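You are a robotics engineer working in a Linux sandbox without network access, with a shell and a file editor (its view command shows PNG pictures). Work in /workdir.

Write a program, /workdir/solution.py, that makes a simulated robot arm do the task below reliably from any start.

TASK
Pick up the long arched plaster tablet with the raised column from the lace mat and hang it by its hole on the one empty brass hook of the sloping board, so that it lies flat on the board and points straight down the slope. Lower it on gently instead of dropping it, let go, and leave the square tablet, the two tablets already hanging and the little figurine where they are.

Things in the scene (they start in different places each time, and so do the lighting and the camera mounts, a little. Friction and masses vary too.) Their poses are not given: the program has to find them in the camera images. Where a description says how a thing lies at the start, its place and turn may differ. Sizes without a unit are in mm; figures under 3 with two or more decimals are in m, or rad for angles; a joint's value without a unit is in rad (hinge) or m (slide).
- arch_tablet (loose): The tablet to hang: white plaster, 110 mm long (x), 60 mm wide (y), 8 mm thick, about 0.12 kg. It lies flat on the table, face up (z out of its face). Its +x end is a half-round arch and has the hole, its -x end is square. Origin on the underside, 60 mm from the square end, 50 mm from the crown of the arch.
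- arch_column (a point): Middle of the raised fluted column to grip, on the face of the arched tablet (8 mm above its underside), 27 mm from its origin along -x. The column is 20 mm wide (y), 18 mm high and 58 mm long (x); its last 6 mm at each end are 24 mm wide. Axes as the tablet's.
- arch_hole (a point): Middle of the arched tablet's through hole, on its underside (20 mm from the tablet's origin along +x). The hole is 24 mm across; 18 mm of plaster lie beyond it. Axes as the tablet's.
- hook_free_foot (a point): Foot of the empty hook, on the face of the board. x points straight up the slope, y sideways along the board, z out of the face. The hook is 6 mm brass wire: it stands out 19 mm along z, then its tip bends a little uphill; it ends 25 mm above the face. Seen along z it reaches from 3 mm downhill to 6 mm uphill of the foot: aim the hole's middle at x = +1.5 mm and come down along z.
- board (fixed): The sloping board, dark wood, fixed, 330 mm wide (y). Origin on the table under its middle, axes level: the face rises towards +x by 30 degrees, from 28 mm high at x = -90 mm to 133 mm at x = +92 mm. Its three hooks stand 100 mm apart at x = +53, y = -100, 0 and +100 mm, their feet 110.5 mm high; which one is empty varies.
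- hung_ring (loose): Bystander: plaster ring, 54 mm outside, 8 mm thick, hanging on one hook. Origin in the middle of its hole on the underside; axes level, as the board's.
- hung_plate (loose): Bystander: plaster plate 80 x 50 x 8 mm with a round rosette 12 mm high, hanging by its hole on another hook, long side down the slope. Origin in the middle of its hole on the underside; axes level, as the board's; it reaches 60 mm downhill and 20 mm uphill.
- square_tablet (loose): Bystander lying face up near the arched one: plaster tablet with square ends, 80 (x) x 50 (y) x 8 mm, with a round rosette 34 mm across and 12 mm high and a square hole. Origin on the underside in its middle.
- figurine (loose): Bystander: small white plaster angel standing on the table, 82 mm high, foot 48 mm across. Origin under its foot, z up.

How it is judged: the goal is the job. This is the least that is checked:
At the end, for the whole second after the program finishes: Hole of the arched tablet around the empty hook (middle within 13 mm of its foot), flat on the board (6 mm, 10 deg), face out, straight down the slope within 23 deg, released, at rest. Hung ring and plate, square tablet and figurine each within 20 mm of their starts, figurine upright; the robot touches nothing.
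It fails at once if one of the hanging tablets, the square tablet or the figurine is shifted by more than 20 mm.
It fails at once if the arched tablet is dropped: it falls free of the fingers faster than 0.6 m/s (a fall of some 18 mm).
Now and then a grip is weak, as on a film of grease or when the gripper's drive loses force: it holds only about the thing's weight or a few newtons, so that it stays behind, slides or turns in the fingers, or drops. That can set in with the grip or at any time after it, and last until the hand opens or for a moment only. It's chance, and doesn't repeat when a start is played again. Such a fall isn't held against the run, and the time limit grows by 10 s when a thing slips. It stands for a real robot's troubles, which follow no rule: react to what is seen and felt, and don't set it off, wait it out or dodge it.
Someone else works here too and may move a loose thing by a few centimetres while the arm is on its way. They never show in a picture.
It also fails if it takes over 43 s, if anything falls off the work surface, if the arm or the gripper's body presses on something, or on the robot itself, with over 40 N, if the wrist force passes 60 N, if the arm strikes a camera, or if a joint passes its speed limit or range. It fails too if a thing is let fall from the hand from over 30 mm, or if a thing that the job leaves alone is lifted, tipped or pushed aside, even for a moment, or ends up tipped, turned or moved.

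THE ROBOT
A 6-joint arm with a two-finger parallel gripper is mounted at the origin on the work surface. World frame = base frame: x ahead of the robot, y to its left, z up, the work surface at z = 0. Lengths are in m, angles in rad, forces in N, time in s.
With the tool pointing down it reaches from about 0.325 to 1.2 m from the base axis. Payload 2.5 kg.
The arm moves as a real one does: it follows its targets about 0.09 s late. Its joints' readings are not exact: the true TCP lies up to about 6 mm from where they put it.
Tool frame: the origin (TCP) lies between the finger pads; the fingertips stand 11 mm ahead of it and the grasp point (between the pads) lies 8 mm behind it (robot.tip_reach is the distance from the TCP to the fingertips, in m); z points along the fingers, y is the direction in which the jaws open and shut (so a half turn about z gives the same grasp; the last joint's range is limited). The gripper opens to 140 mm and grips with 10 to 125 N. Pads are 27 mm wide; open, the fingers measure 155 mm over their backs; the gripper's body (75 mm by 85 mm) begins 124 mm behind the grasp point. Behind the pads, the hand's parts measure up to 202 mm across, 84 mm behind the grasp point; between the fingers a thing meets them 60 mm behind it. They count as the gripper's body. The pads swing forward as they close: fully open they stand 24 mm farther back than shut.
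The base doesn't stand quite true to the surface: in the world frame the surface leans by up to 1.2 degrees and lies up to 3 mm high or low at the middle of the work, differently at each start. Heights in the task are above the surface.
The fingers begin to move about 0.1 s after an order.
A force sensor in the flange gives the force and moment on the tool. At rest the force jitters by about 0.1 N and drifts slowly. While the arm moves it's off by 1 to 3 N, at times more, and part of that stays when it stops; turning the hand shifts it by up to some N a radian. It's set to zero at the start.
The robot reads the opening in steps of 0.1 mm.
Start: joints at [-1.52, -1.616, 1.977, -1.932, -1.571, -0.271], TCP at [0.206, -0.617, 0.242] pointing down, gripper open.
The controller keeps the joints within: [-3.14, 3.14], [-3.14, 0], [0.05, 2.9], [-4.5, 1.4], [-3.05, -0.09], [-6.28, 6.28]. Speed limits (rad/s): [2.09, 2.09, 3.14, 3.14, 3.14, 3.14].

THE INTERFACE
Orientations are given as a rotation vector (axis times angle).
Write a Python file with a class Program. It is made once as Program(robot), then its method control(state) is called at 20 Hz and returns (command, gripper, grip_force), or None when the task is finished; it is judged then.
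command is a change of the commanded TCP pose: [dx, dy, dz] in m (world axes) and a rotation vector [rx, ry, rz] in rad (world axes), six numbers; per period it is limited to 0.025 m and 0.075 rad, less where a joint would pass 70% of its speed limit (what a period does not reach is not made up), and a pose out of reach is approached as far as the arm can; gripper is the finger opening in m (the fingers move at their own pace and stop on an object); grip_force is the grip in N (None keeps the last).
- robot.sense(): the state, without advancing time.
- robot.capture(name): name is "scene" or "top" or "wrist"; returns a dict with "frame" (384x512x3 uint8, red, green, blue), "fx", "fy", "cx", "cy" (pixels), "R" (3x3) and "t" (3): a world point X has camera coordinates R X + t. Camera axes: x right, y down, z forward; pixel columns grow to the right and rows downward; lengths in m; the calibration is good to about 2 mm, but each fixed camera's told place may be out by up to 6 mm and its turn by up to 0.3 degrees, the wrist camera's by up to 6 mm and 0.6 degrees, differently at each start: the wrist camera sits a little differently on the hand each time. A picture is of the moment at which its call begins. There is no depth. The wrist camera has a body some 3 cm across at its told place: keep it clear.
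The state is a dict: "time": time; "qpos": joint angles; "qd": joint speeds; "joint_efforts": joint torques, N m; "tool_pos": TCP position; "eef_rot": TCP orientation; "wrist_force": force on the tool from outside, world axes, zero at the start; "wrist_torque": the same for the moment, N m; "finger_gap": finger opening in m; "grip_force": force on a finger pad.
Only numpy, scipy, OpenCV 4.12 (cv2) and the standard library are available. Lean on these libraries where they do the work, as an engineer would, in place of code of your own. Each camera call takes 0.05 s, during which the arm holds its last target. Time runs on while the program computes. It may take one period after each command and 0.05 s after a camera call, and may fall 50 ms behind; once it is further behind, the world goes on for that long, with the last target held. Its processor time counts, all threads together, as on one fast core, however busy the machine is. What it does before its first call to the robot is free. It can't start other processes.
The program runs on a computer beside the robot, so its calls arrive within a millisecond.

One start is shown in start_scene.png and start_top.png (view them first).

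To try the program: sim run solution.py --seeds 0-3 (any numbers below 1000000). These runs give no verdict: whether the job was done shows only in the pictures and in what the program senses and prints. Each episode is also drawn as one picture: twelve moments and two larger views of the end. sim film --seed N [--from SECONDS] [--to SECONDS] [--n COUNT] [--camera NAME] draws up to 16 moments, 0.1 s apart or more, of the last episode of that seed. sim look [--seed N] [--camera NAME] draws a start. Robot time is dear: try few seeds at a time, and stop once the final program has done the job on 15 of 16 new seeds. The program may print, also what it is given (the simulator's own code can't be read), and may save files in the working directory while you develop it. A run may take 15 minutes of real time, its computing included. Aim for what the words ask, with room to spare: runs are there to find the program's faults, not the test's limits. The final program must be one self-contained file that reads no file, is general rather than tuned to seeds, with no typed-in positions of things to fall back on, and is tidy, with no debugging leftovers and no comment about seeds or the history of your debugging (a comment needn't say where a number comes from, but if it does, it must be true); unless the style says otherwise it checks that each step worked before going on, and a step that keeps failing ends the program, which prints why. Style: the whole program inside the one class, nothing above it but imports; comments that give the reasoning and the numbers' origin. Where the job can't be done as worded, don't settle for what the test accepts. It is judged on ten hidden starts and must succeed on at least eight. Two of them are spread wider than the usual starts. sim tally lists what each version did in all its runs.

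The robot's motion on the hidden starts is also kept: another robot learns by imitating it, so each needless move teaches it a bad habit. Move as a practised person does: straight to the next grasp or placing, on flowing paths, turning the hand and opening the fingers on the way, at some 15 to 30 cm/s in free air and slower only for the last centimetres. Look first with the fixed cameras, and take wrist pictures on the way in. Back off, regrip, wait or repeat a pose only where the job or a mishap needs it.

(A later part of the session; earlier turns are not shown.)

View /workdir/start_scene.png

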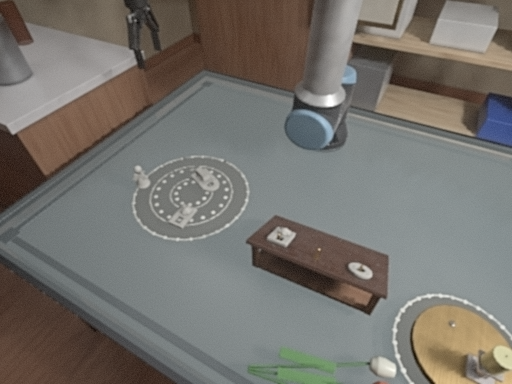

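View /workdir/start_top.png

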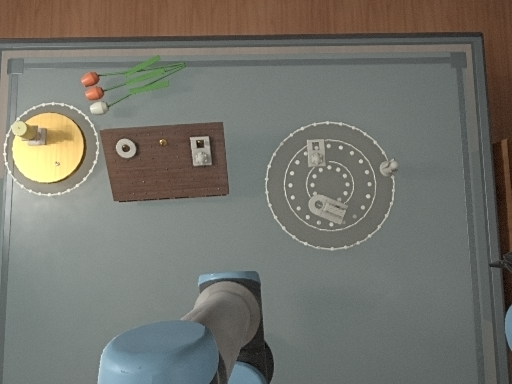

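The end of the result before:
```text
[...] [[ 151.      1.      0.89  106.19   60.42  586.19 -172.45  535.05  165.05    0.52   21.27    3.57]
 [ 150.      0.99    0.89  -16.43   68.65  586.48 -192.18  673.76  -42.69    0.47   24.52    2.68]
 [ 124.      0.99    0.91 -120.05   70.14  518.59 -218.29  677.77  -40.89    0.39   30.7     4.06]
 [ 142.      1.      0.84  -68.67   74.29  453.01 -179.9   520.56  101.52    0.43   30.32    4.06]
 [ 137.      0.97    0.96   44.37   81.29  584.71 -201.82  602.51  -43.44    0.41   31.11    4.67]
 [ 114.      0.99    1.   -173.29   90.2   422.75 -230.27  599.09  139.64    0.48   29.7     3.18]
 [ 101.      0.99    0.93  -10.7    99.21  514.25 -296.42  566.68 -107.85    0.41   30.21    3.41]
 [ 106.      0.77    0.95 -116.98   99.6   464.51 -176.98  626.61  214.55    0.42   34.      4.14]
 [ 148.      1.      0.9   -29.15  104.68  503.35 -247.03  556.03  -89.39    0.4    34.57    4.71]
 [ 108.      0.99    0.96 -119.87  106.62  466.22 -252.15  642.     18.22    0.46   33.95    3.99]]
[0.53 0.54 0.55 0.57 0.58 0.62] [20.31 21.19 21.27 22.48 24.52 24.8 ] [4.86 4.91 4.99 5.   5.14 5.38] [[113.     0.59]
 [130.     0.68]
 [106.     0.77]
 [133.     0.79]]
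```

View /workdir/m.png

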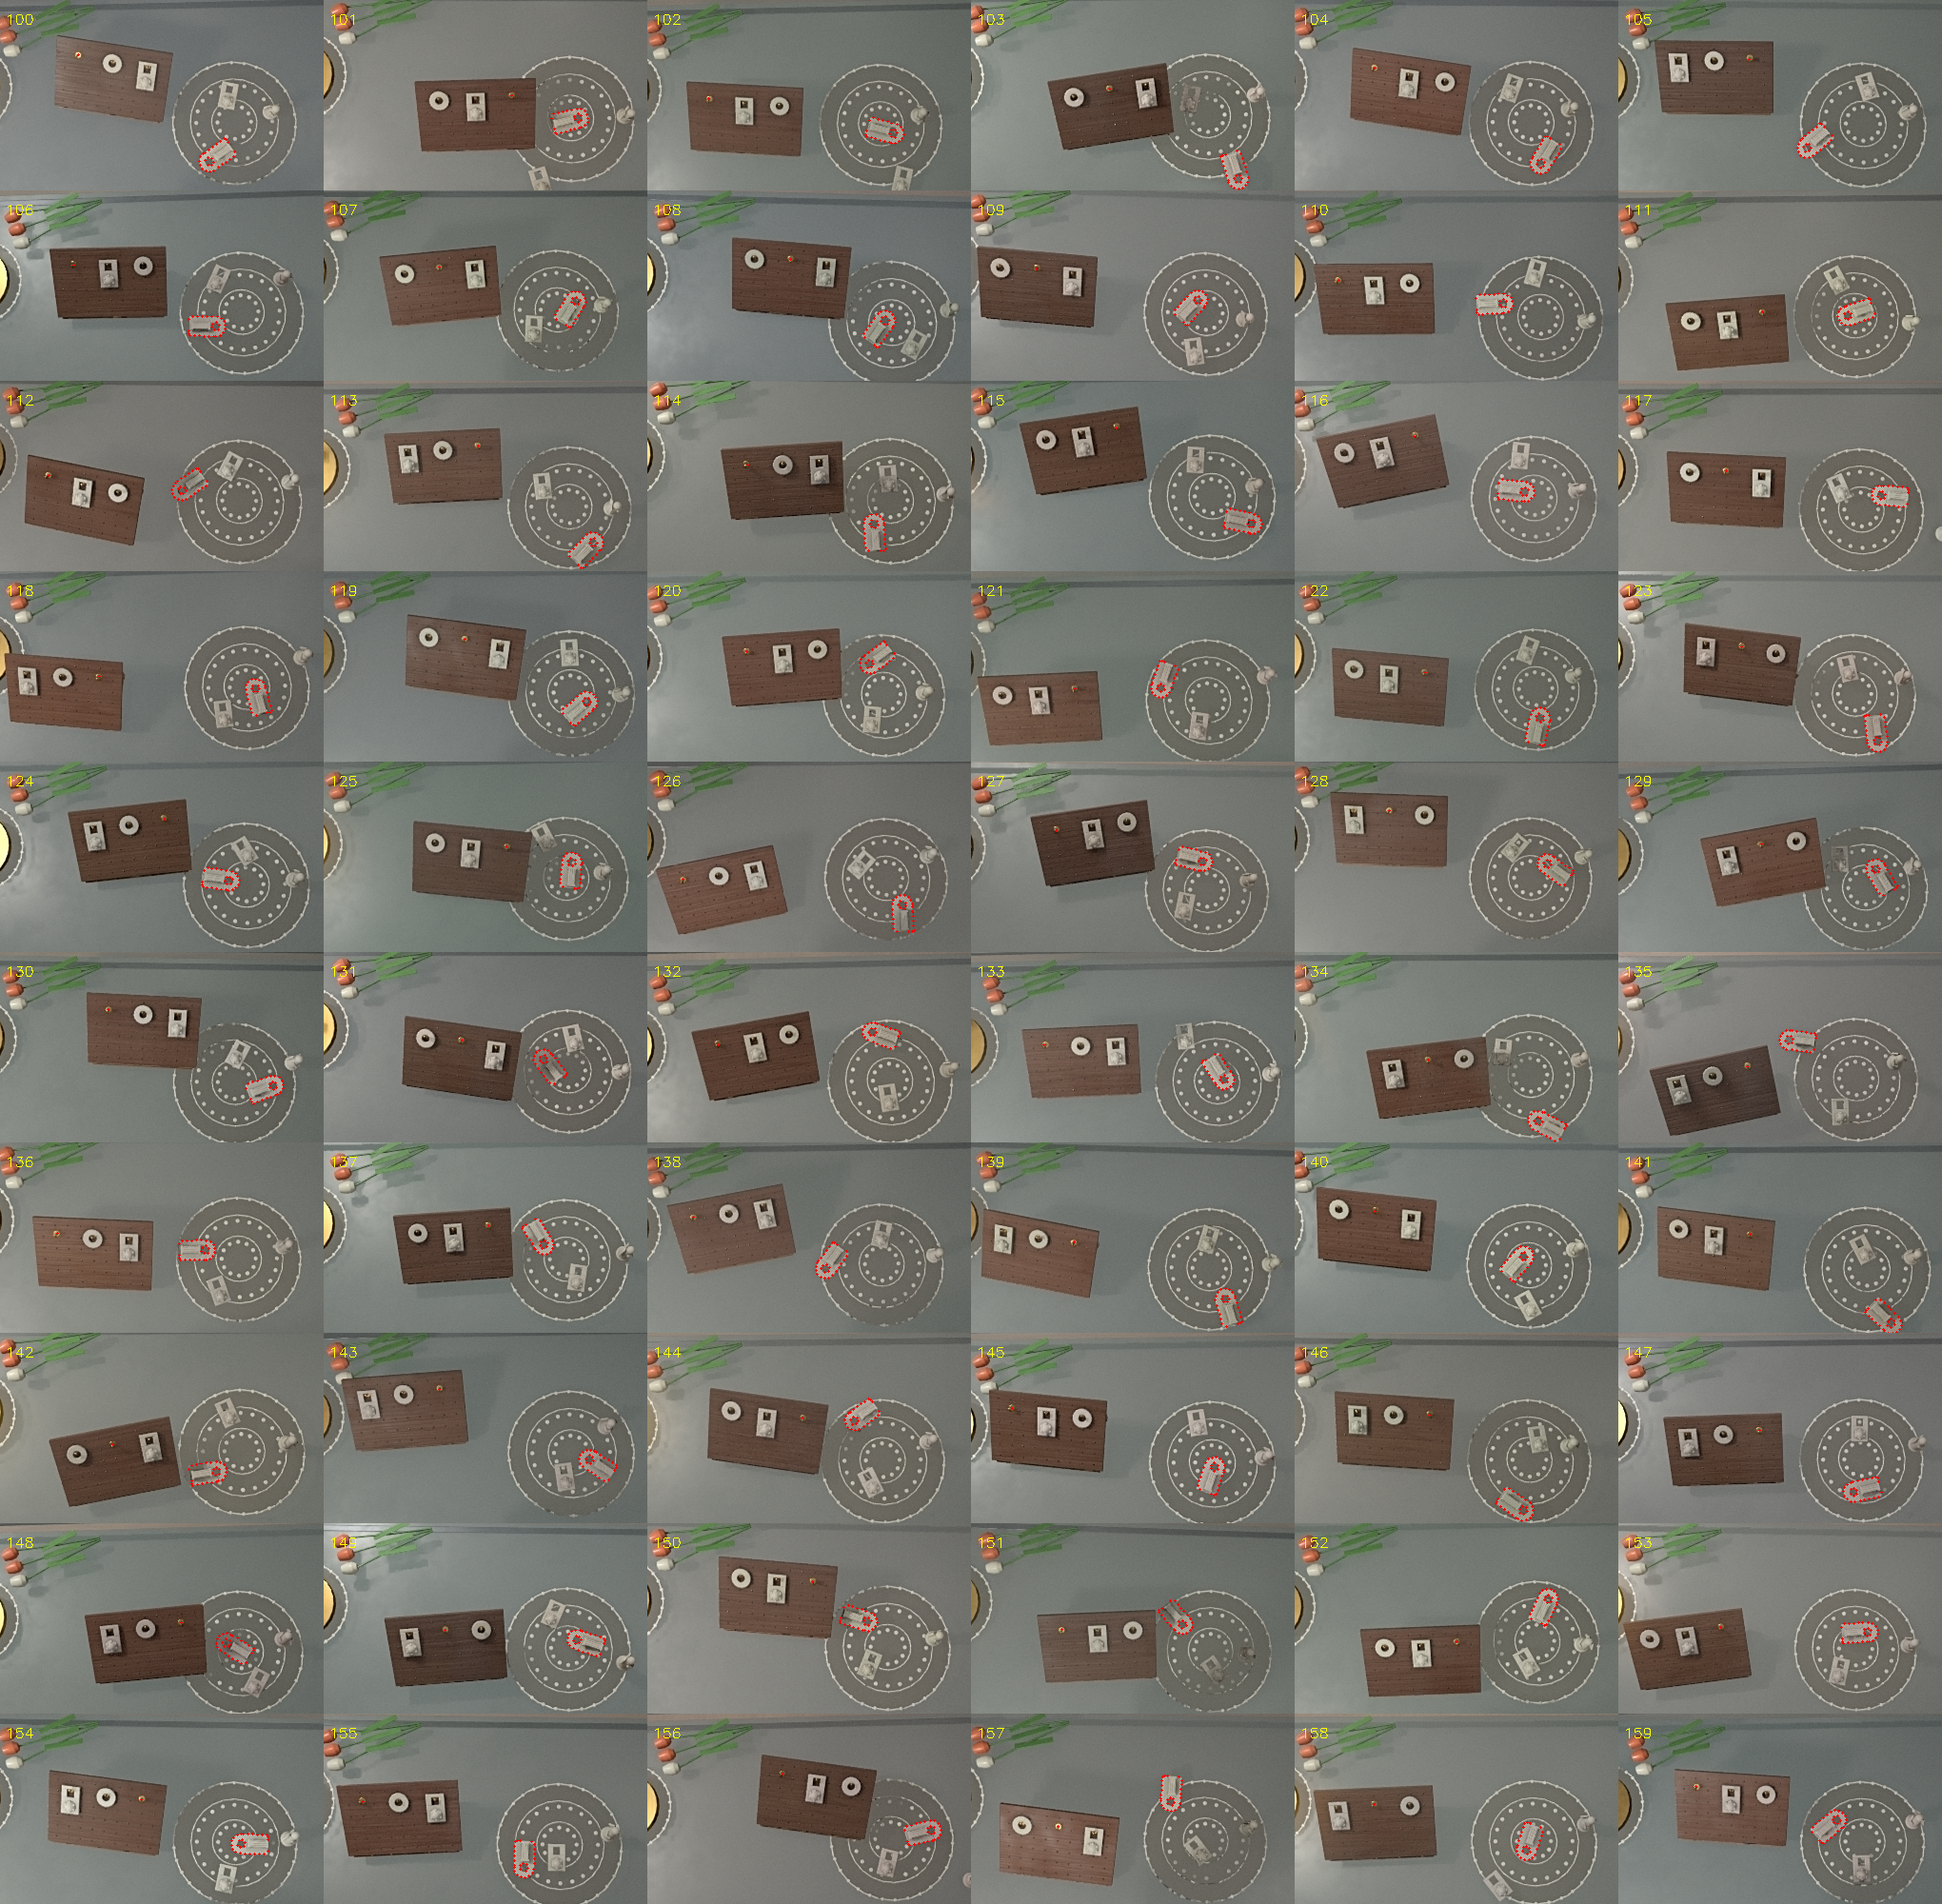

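```bash
cd /workdir; cat solution.py devtail.py > dev.py; sim run dev.py --seeds 151,150,137,131,148,128,141 | sed 's/(forces.*limit)//'
```

```text
seed 151: ran (10.92 s, 0.53 s of it while the program computed)
  peaks : {'wrist_N': 13.85, 'joint_speed': 0.43}
  printed:
    9.6 s: the tablet hangs on the hook
    log 24
    4.83 grip gap=18.2 g=29.6 push=1.7
    8.78 hang gmin=29.3 held=[-0. -1.  0.] h=[-6.3  0.1  2.   0.1  0.7 -0. ]
    9.57 end h=[-8.8  0.1  0.4 -0.3 -2.3 12.7]
seed 150: ran (9.58 s, 0.53 s of it while the program computed)
  peaks : {'wrist_N': 11.57, 'joint_speed': 0.47}
  printed:
    8.2 s: the tablet hangs on the hook
    log 22
    4.53 grip gap=18.1 g=29.8 push=1.5
    7.43 hang gmin=29.6 held=[ 0.1 -1.9 -0. ] h=[-4.6 -0.2  5.1  0.7 -0.8  0.5]
    8.23 end h=[-8.2 -0.2  1.9  0.8 -2.   7.4]
seed 137: ran (10.44 s, 0.54 s of it while the program computed)
  peaks : {'wrist_N': 34.17, 'joint_speed': 0.49}; upsets: ['arch_tablet was moved 26 mm at 2.1 s']
  printed:
    9.1 s: the tablet hangs on the hook
    log 23
    4.29 grip gap=18.2 g=29.6 push=1.9
    8.29 hang gmin=29.3 held=[ 0.4 -1.3  0. ] h=[-6.  -0.4  1.6 -0.2  0.6 -0.3]
    9.09 end h=[-7.7 -0.6  0.1 -1.   1.4  1.2]
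seed 131: ran (9.23 s, 0.53 s of it while the program computed)
  peaks : {'wrist_N': 11.32, 'joint_speed': 0.58}
  printed:
    7.9 s: the tablet hangs on the hook
    log 25
    3.93 grip gap=18.2 g=29.6 push=2.4
    7.08 hang gmin=29.3 held=[-0.8 -2.7 -0. ] h=[-6.3 -0.7  1.5 -0.6  1.5  2.5]
    7.88 end h=[-8.1 -1.4  0.4  0.3 -0.8  4. ]
seed 148: ran (19.64 s, 6.09 s of it while the program computed)
  peaks : {'wrist_N': 5.68, 'joint_speed': 0.33}
  printed:
    2.8 s: the tablet is not where it was seen
    7.2 s: the tablet is not where it was seen
    11.4 s: the tablet is not where it was seen
    15.3 s: the tablet is not where it was seen
    Stopped: the tablet is not hung after 4 attempts
    log 28
    5.60 end h=[-105.5 -130.9  -67.5  238.5  484.   895.2]
    10.09 end h=[-104.8 -130.6  -66.5  238.   483.9  895.9]
    14.03 end h=[-104.9 -130.7  -67.1  236.6  484.5  890.3]
    17.86 end h=[-104.7 -130.3  -67.   237.8  483.9  894.1]
seed 128: ran (10.31 s, 0.51 s of it while the program computed)
  peaks : {'wrist_N': 7.85, 'joint_speed': 0.47}
  printed:
    9.0 s: the tablet hangs on the hook
    log 27
    3.76 grip gap=18.4 g=29.6 push=1.0
    8.16 hang gmin=29.4 held=[-0.4  0.4  0. ] h=[-6.6  0.   0.3  0.6 -0.4 -0.1]
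    8.96 end h=[-8.6 -0.4  0.1  1.  -3.  -4.7]
seed 141: ran (9.73 s, 0.53 s of it while the program computed)
  peaks : {'wrist_N': 8.25, 'joint_speed': 0.53}; upsets: ['arch_tablet was moved 33 mm at 1.7 s']
  printed:
    8.4 s: the tablet hangs on the hook
    log 26
    3.48 grip gap=18.2 g=29.5 push=1.9
    7.58 hang gmin=29.2 held=[ 0.7 -1.4  0. ] h=[-6.5  0.1  0.5 -0.1 -0.4 -0.3]
    8.38 end h=[-8.6 -0.  -1.2  0.7 -1.6  0.2]
seed 128 drawn, picture: /workdir/pics/film_42_128.png
seed 131 drawn, picture: /workdir/pics/film_42_131.png
seed 137 drawn, picture: /workdir/pics/film_42_137.png
seed 141 drawn, picture: /workdir/pics/film_42_141.png
seed 148 drawn, picture: /workdir/pics/film_42_148.png
seed 150 drawn, picture: /workdir/pics/film_42_150.png
seed 151 drawn, picture: /workdir/pics/film_42_151.png
7 run
```

```bash
cd /workdir; python3 show.py 28 n | head -16; python3 show.py 22 ns 7.0 7.7 | tail -28; python3 show.py 23 s 8.0 8.5; python3 - <<'E'
import pickle,numpy as np
for n in (23,24):
  S=pickle.load(open('L/%03d.pkl'%n,'rb'))['states']; F=np.array([s['wrist_force'] for s in S]); d=np.linalg.norm(F[3:]-F[:-3],axis=1)
  print([(round(S[i+3]['time'],2),round(d[i],1)) for i in np.where(d>7)[0]])
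E
python3 show.py 28 ri 2 3 4 5
```

View /workdir/m.png

```text
 0.00 #0 mount m=[ 3.1 -0.6 -1.9  0.2  0.1  1. ] q=1.0 n=1.0
 0.00 #1 board b=[ 571.3  -92.2  109.6   16.6 -521.4   63.8] q=1.0 n=1.0
 0.00 #1 find ok=1.0 t=[ 514.1 -245.4   -0.3   -0.2   -0.1  981.5] q=0.89 n=4.0
 2.50 #2 track ok=0.0 d=[0. 0. 0. 0. 0. 0.] q=0.52 n=1.0
 2.75 #3 track ok=0.0 d=[0. 0. 0. 0. 0. 0.] q=0.45 n=1.0
 2.85 #4 track ok=0.0 d=[0. 0. 0. 0. 0. 0.] q=0.46 n=1.0
 3.10 #5 find ok=0.0 t=[ 514.1 -245.4   -0.3   -0.2   -0.1  981.5] q=0.3 n=4.0
 3.10 #6 find ok=0.0 t=[ 514.1 -245.4   -0.3   -0.2   -0.1  981.5] q=0.56 n=4.0
 5.60 #7 find ok=1.0 t=[ 511.  -243.2   -1.4   -0.7   -0.   981.8] q=0.96 n=4.0
 5.60 #7 end h=[-105.5 -130.9  -67.5  238.5  484.   895.2]
 6.22 #8 track ok=1.0 d=[-0.   0.  -1.  -0.8  0.9 -0. ] q=0.96 n=1.0
 6.47 #9 track ok=1.0 d=[-0.2  0.1 -1.3 -1.   1.7 -4.6] q=0.92 n=1.0
 6.72 #10 track ok=1.0 d=[ 0.2  0.3 -1.6 -2.8  1.9 -6.3] q=0.89 n=1.0
 6.97 #11 track ok=0.0 d=[ 0.2  0.3 -1.6 -2.8  1.9 -6.3] q=0.52 n=1.0
 7.22 #12 track ok=0.0 d=[ 0.2  0.3 -1.6 -2.8  1.9 -6.3] q=0.32 n=1.0
 7.33 #13 track ok=0.0 d=[ 0.2  0.3 -1.6 -2.8  1.9 -6.3] q=0.34 n=1.0
 4.58 #8 held ok=1.0 d=[-0.1  0.1 -0.1 -0.   0.  -0. ] q=0.84 n=6.0
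 4.83 #9 held ok=1.0 d=[-0.2  0.2 -0.2 -0.   0.  -0.2] q=0.91 n=6.0
 5.08 #10 held ok=1.0 d=[-0.3  0.2 -0.2 -0.   0.  -0.6] q=0.87 n=6.0
 5.08 #10 hook ok=0.0 d=[ 0. -0.  0. -0. -0.  0.] q=0.02 n=1.0
 6.48 #11 held ok=1.0 d=[ 0.4  0.7 -0.6  0.  -0.  -0.1] q=0.99 n=2.0
 6.48 #11 hook ok=1.0 d=[ 1.5  0.7 -5.2 -9.3 -2.4 -0. ] q=0.99 n=1.0
 6.73 #12 held ok=1.0 d=[ 0.5  0.6 -1.   0.  -0.   0.4] q=1.0 n=2.0
 6.73 #12 hook ok=1.0 d=[  1.3   0.9  -4.6 -11.9  -2.2   0.3] q=0.87 n=1.0
 6.98 #13 held ok=1.0 d=[ 0.4  0.5 -1.4  0.  -0.   0.8] q=1.0 n=2.0
 6.98 #13 hook ok=1.0 d=[  1.1   0.8  -4.3 -12.3  -2.8   0.4] q=0.82 n=1.0
 7.23 #14 held ok=1.0 d=[ 0.4  0.4 -1.6  0.  -0.   0.9] q=1.0 n=2.0
 7.23 #14 hook ok=1.0 d=[  1.1   0.7  -4.1 -12.6  -2.6   0.2] q=0.8 n=1.0
 7.43 #15 held ok=1.0 d=[ 0.1  0.5 -1.9  0.  -0.   1.1] q=1.0 n=2.0
 7.43 #15 hook ok=1.0 d=[  1.    0.8  -3.9 -13.   -3.    0.4] q=0.8 n=1.0
 7.43 #15 hang gmin=29.61 held=[ 0.1 -1.9 -0. ] h=[-4.6 -0.2  5.1  0.7 -0.8  0.5]
 8.23 #16 track ok=1.0 d=[-160.9   16.    94.3  462.2 -389.  1754.7] q=0.99 n=1.0
 8.23 #16 end h=[-8.2 -0.2  1.9  0.8 -2.   7.4]
 7.08 [608.4 -39.  117.1] v 52 e [-0.  -0.  -4.4] F [-2.8  0.8 -0.6] gap 18.1 g 29.6 qd1 0.01 qd6 0.01
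 7.13 [608.6 -39.1 115.5] v 34 e [-0.7  0.  -4.1] F [-2.7  0.4 -1.1] gap 18.1 g 29.6 qd1 0.00 qd6 0.00
 7.18 [608.4 -39.  113.6] v 38 e [-0.7  0.  -3.9] F [-2.5  0.5 -1.9] gap 18.1 g 29.6 qd1 -0.00 qd6 0.00
 7.23 [608.  -39.  112.1] v 31 e [-0.4  0.1 -3.6] F [-2.7  0.1 -1.1] gap 18.1 g 29.6 qd1 -0.00 qd6 -0.00
 7.33 [607.5 -38.9 109.7] v 25 e [ 0.1 -0.  -1.8] F [-3.2 -0.4 -0.6] gap 18.1 g 29.7 qd1 0.00 qd6 0.00
 7.38 [607.7 -39.  109.1] v 11 e [-0.1  0.   0.3] F [-4.7  2.   7.3] gap 18.1 g 30.4 qd1 0.00 qd6 0.00
 7.43 [608.  -39.  108.9] v  8 e [-0.5 -0.   0.5] F [-7.2  3.6 11.6] gap 18.1 g 31.0 qd1 -0.00 qd6 0.00
 7.53 [607.6 -39.  109.3] v  6 e [-0.1 -0.   0.1] F [-4.4  0.9  0.8] gap 18.1 g 29.9 qd1 -0.00 qd6 -0.00
 7.58 [607.6 -39.  109.4] v  2 e [-0.  0. -0.] F [-3.6  0.7  0.1] gap 18.1 g 29.8 qd1 -0.00 qd6 -0.00
 7.63 [607.5 -39.  109.4] v  1 e [ 0.  0. -0.] F [-2.5  0.4 -0.7] gap 27.9 g 0.0 qd1 -0.00 qd6 0.00
 7.68 [607.6 -39.  109.4] v  1 e [-0.5  0.1  0.8] F [-2.4  0.3 -0.7] gap 40.4 g 0.0 qd1 -0.00 qd6 -0.00
 8.04 [526.1 -35.  104.8] v  9 e [ 0.3 -0.1 -0.8] F [-1.7  0.3 -0.7] gap 18.2 g 29.4 qd1 0.00 qd6 0.00
 8.09 [526.2 -35.1 104.5] v  8 e [ 0.3 -0.  -0.7] F [-1.9  1.2 -1. ] gap 18.2 g 29.4 qd1 0.00 qd6 0.00
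 8.14 [526.3 -35.1 104.1] v  7 e [ 0.3 -0.  -0.6] F [-2.3  1.  -1.3] gap 18.2 g 29.4 qd1 0.00 qd6 0.00
 8.19 [526.4 -35.1 103.8] v  6 e [ 0.3 -0.  -0.5] F [-3.5  1.1  1.8] gap 18.2 g 29.6 qd1 0.00 qd6 0.00
 8.24 [526.6 -35.1 103.7] v  4 e [-0.2 -0.   0.3] F [-29.2   5.1  25.1] gap 18.2 g 32.7 qd1 0.00 qd6 0.00
 8.29 [526.7 -35.2 103.8] v  5 e [-0.3  0.1  0.1] F [-27.2   4.5  25.5] gap 18.2 g 32.6 qd1 -0.00 qd6 -0.00
 8.39 [526.5 -35.2 104. ] v  3 e [-0.1  0.1 -0. ] F [-2.6  0.3 -0.4] gap 18.2 g 29.4 qd1 -0.00 qd6 -0.00
 8.44 [526.4 -35.2 104. ] v  2 e [ 0.  0. -0.] F [-2.4  0.7 -0.3] gap 18.2 g 29.4 qd1 -0.00 qd6 -0.00
 8.49 [526.4 -35.1 104. ] v  1 e [ 0. -0.  0.] F [-2.2  0.5 -0.1] gap 28.1 g 0.0 qd1 0.00 qd6 -0.00
[(8.24, np.float64(38.0)), (8.29, np.float64(36.8)), (8.44, np.float64(37.2)), (8.49, np.float64(36.0))]
[(2.92, np.float64(8.6)), (5.47, np.float64(7.7)), (8.72, np.float64(10.4)), (8.78, np.float64(18.5)), (8.93, np.float64(8.9)), (8.97, np.float64(17.8))]
```

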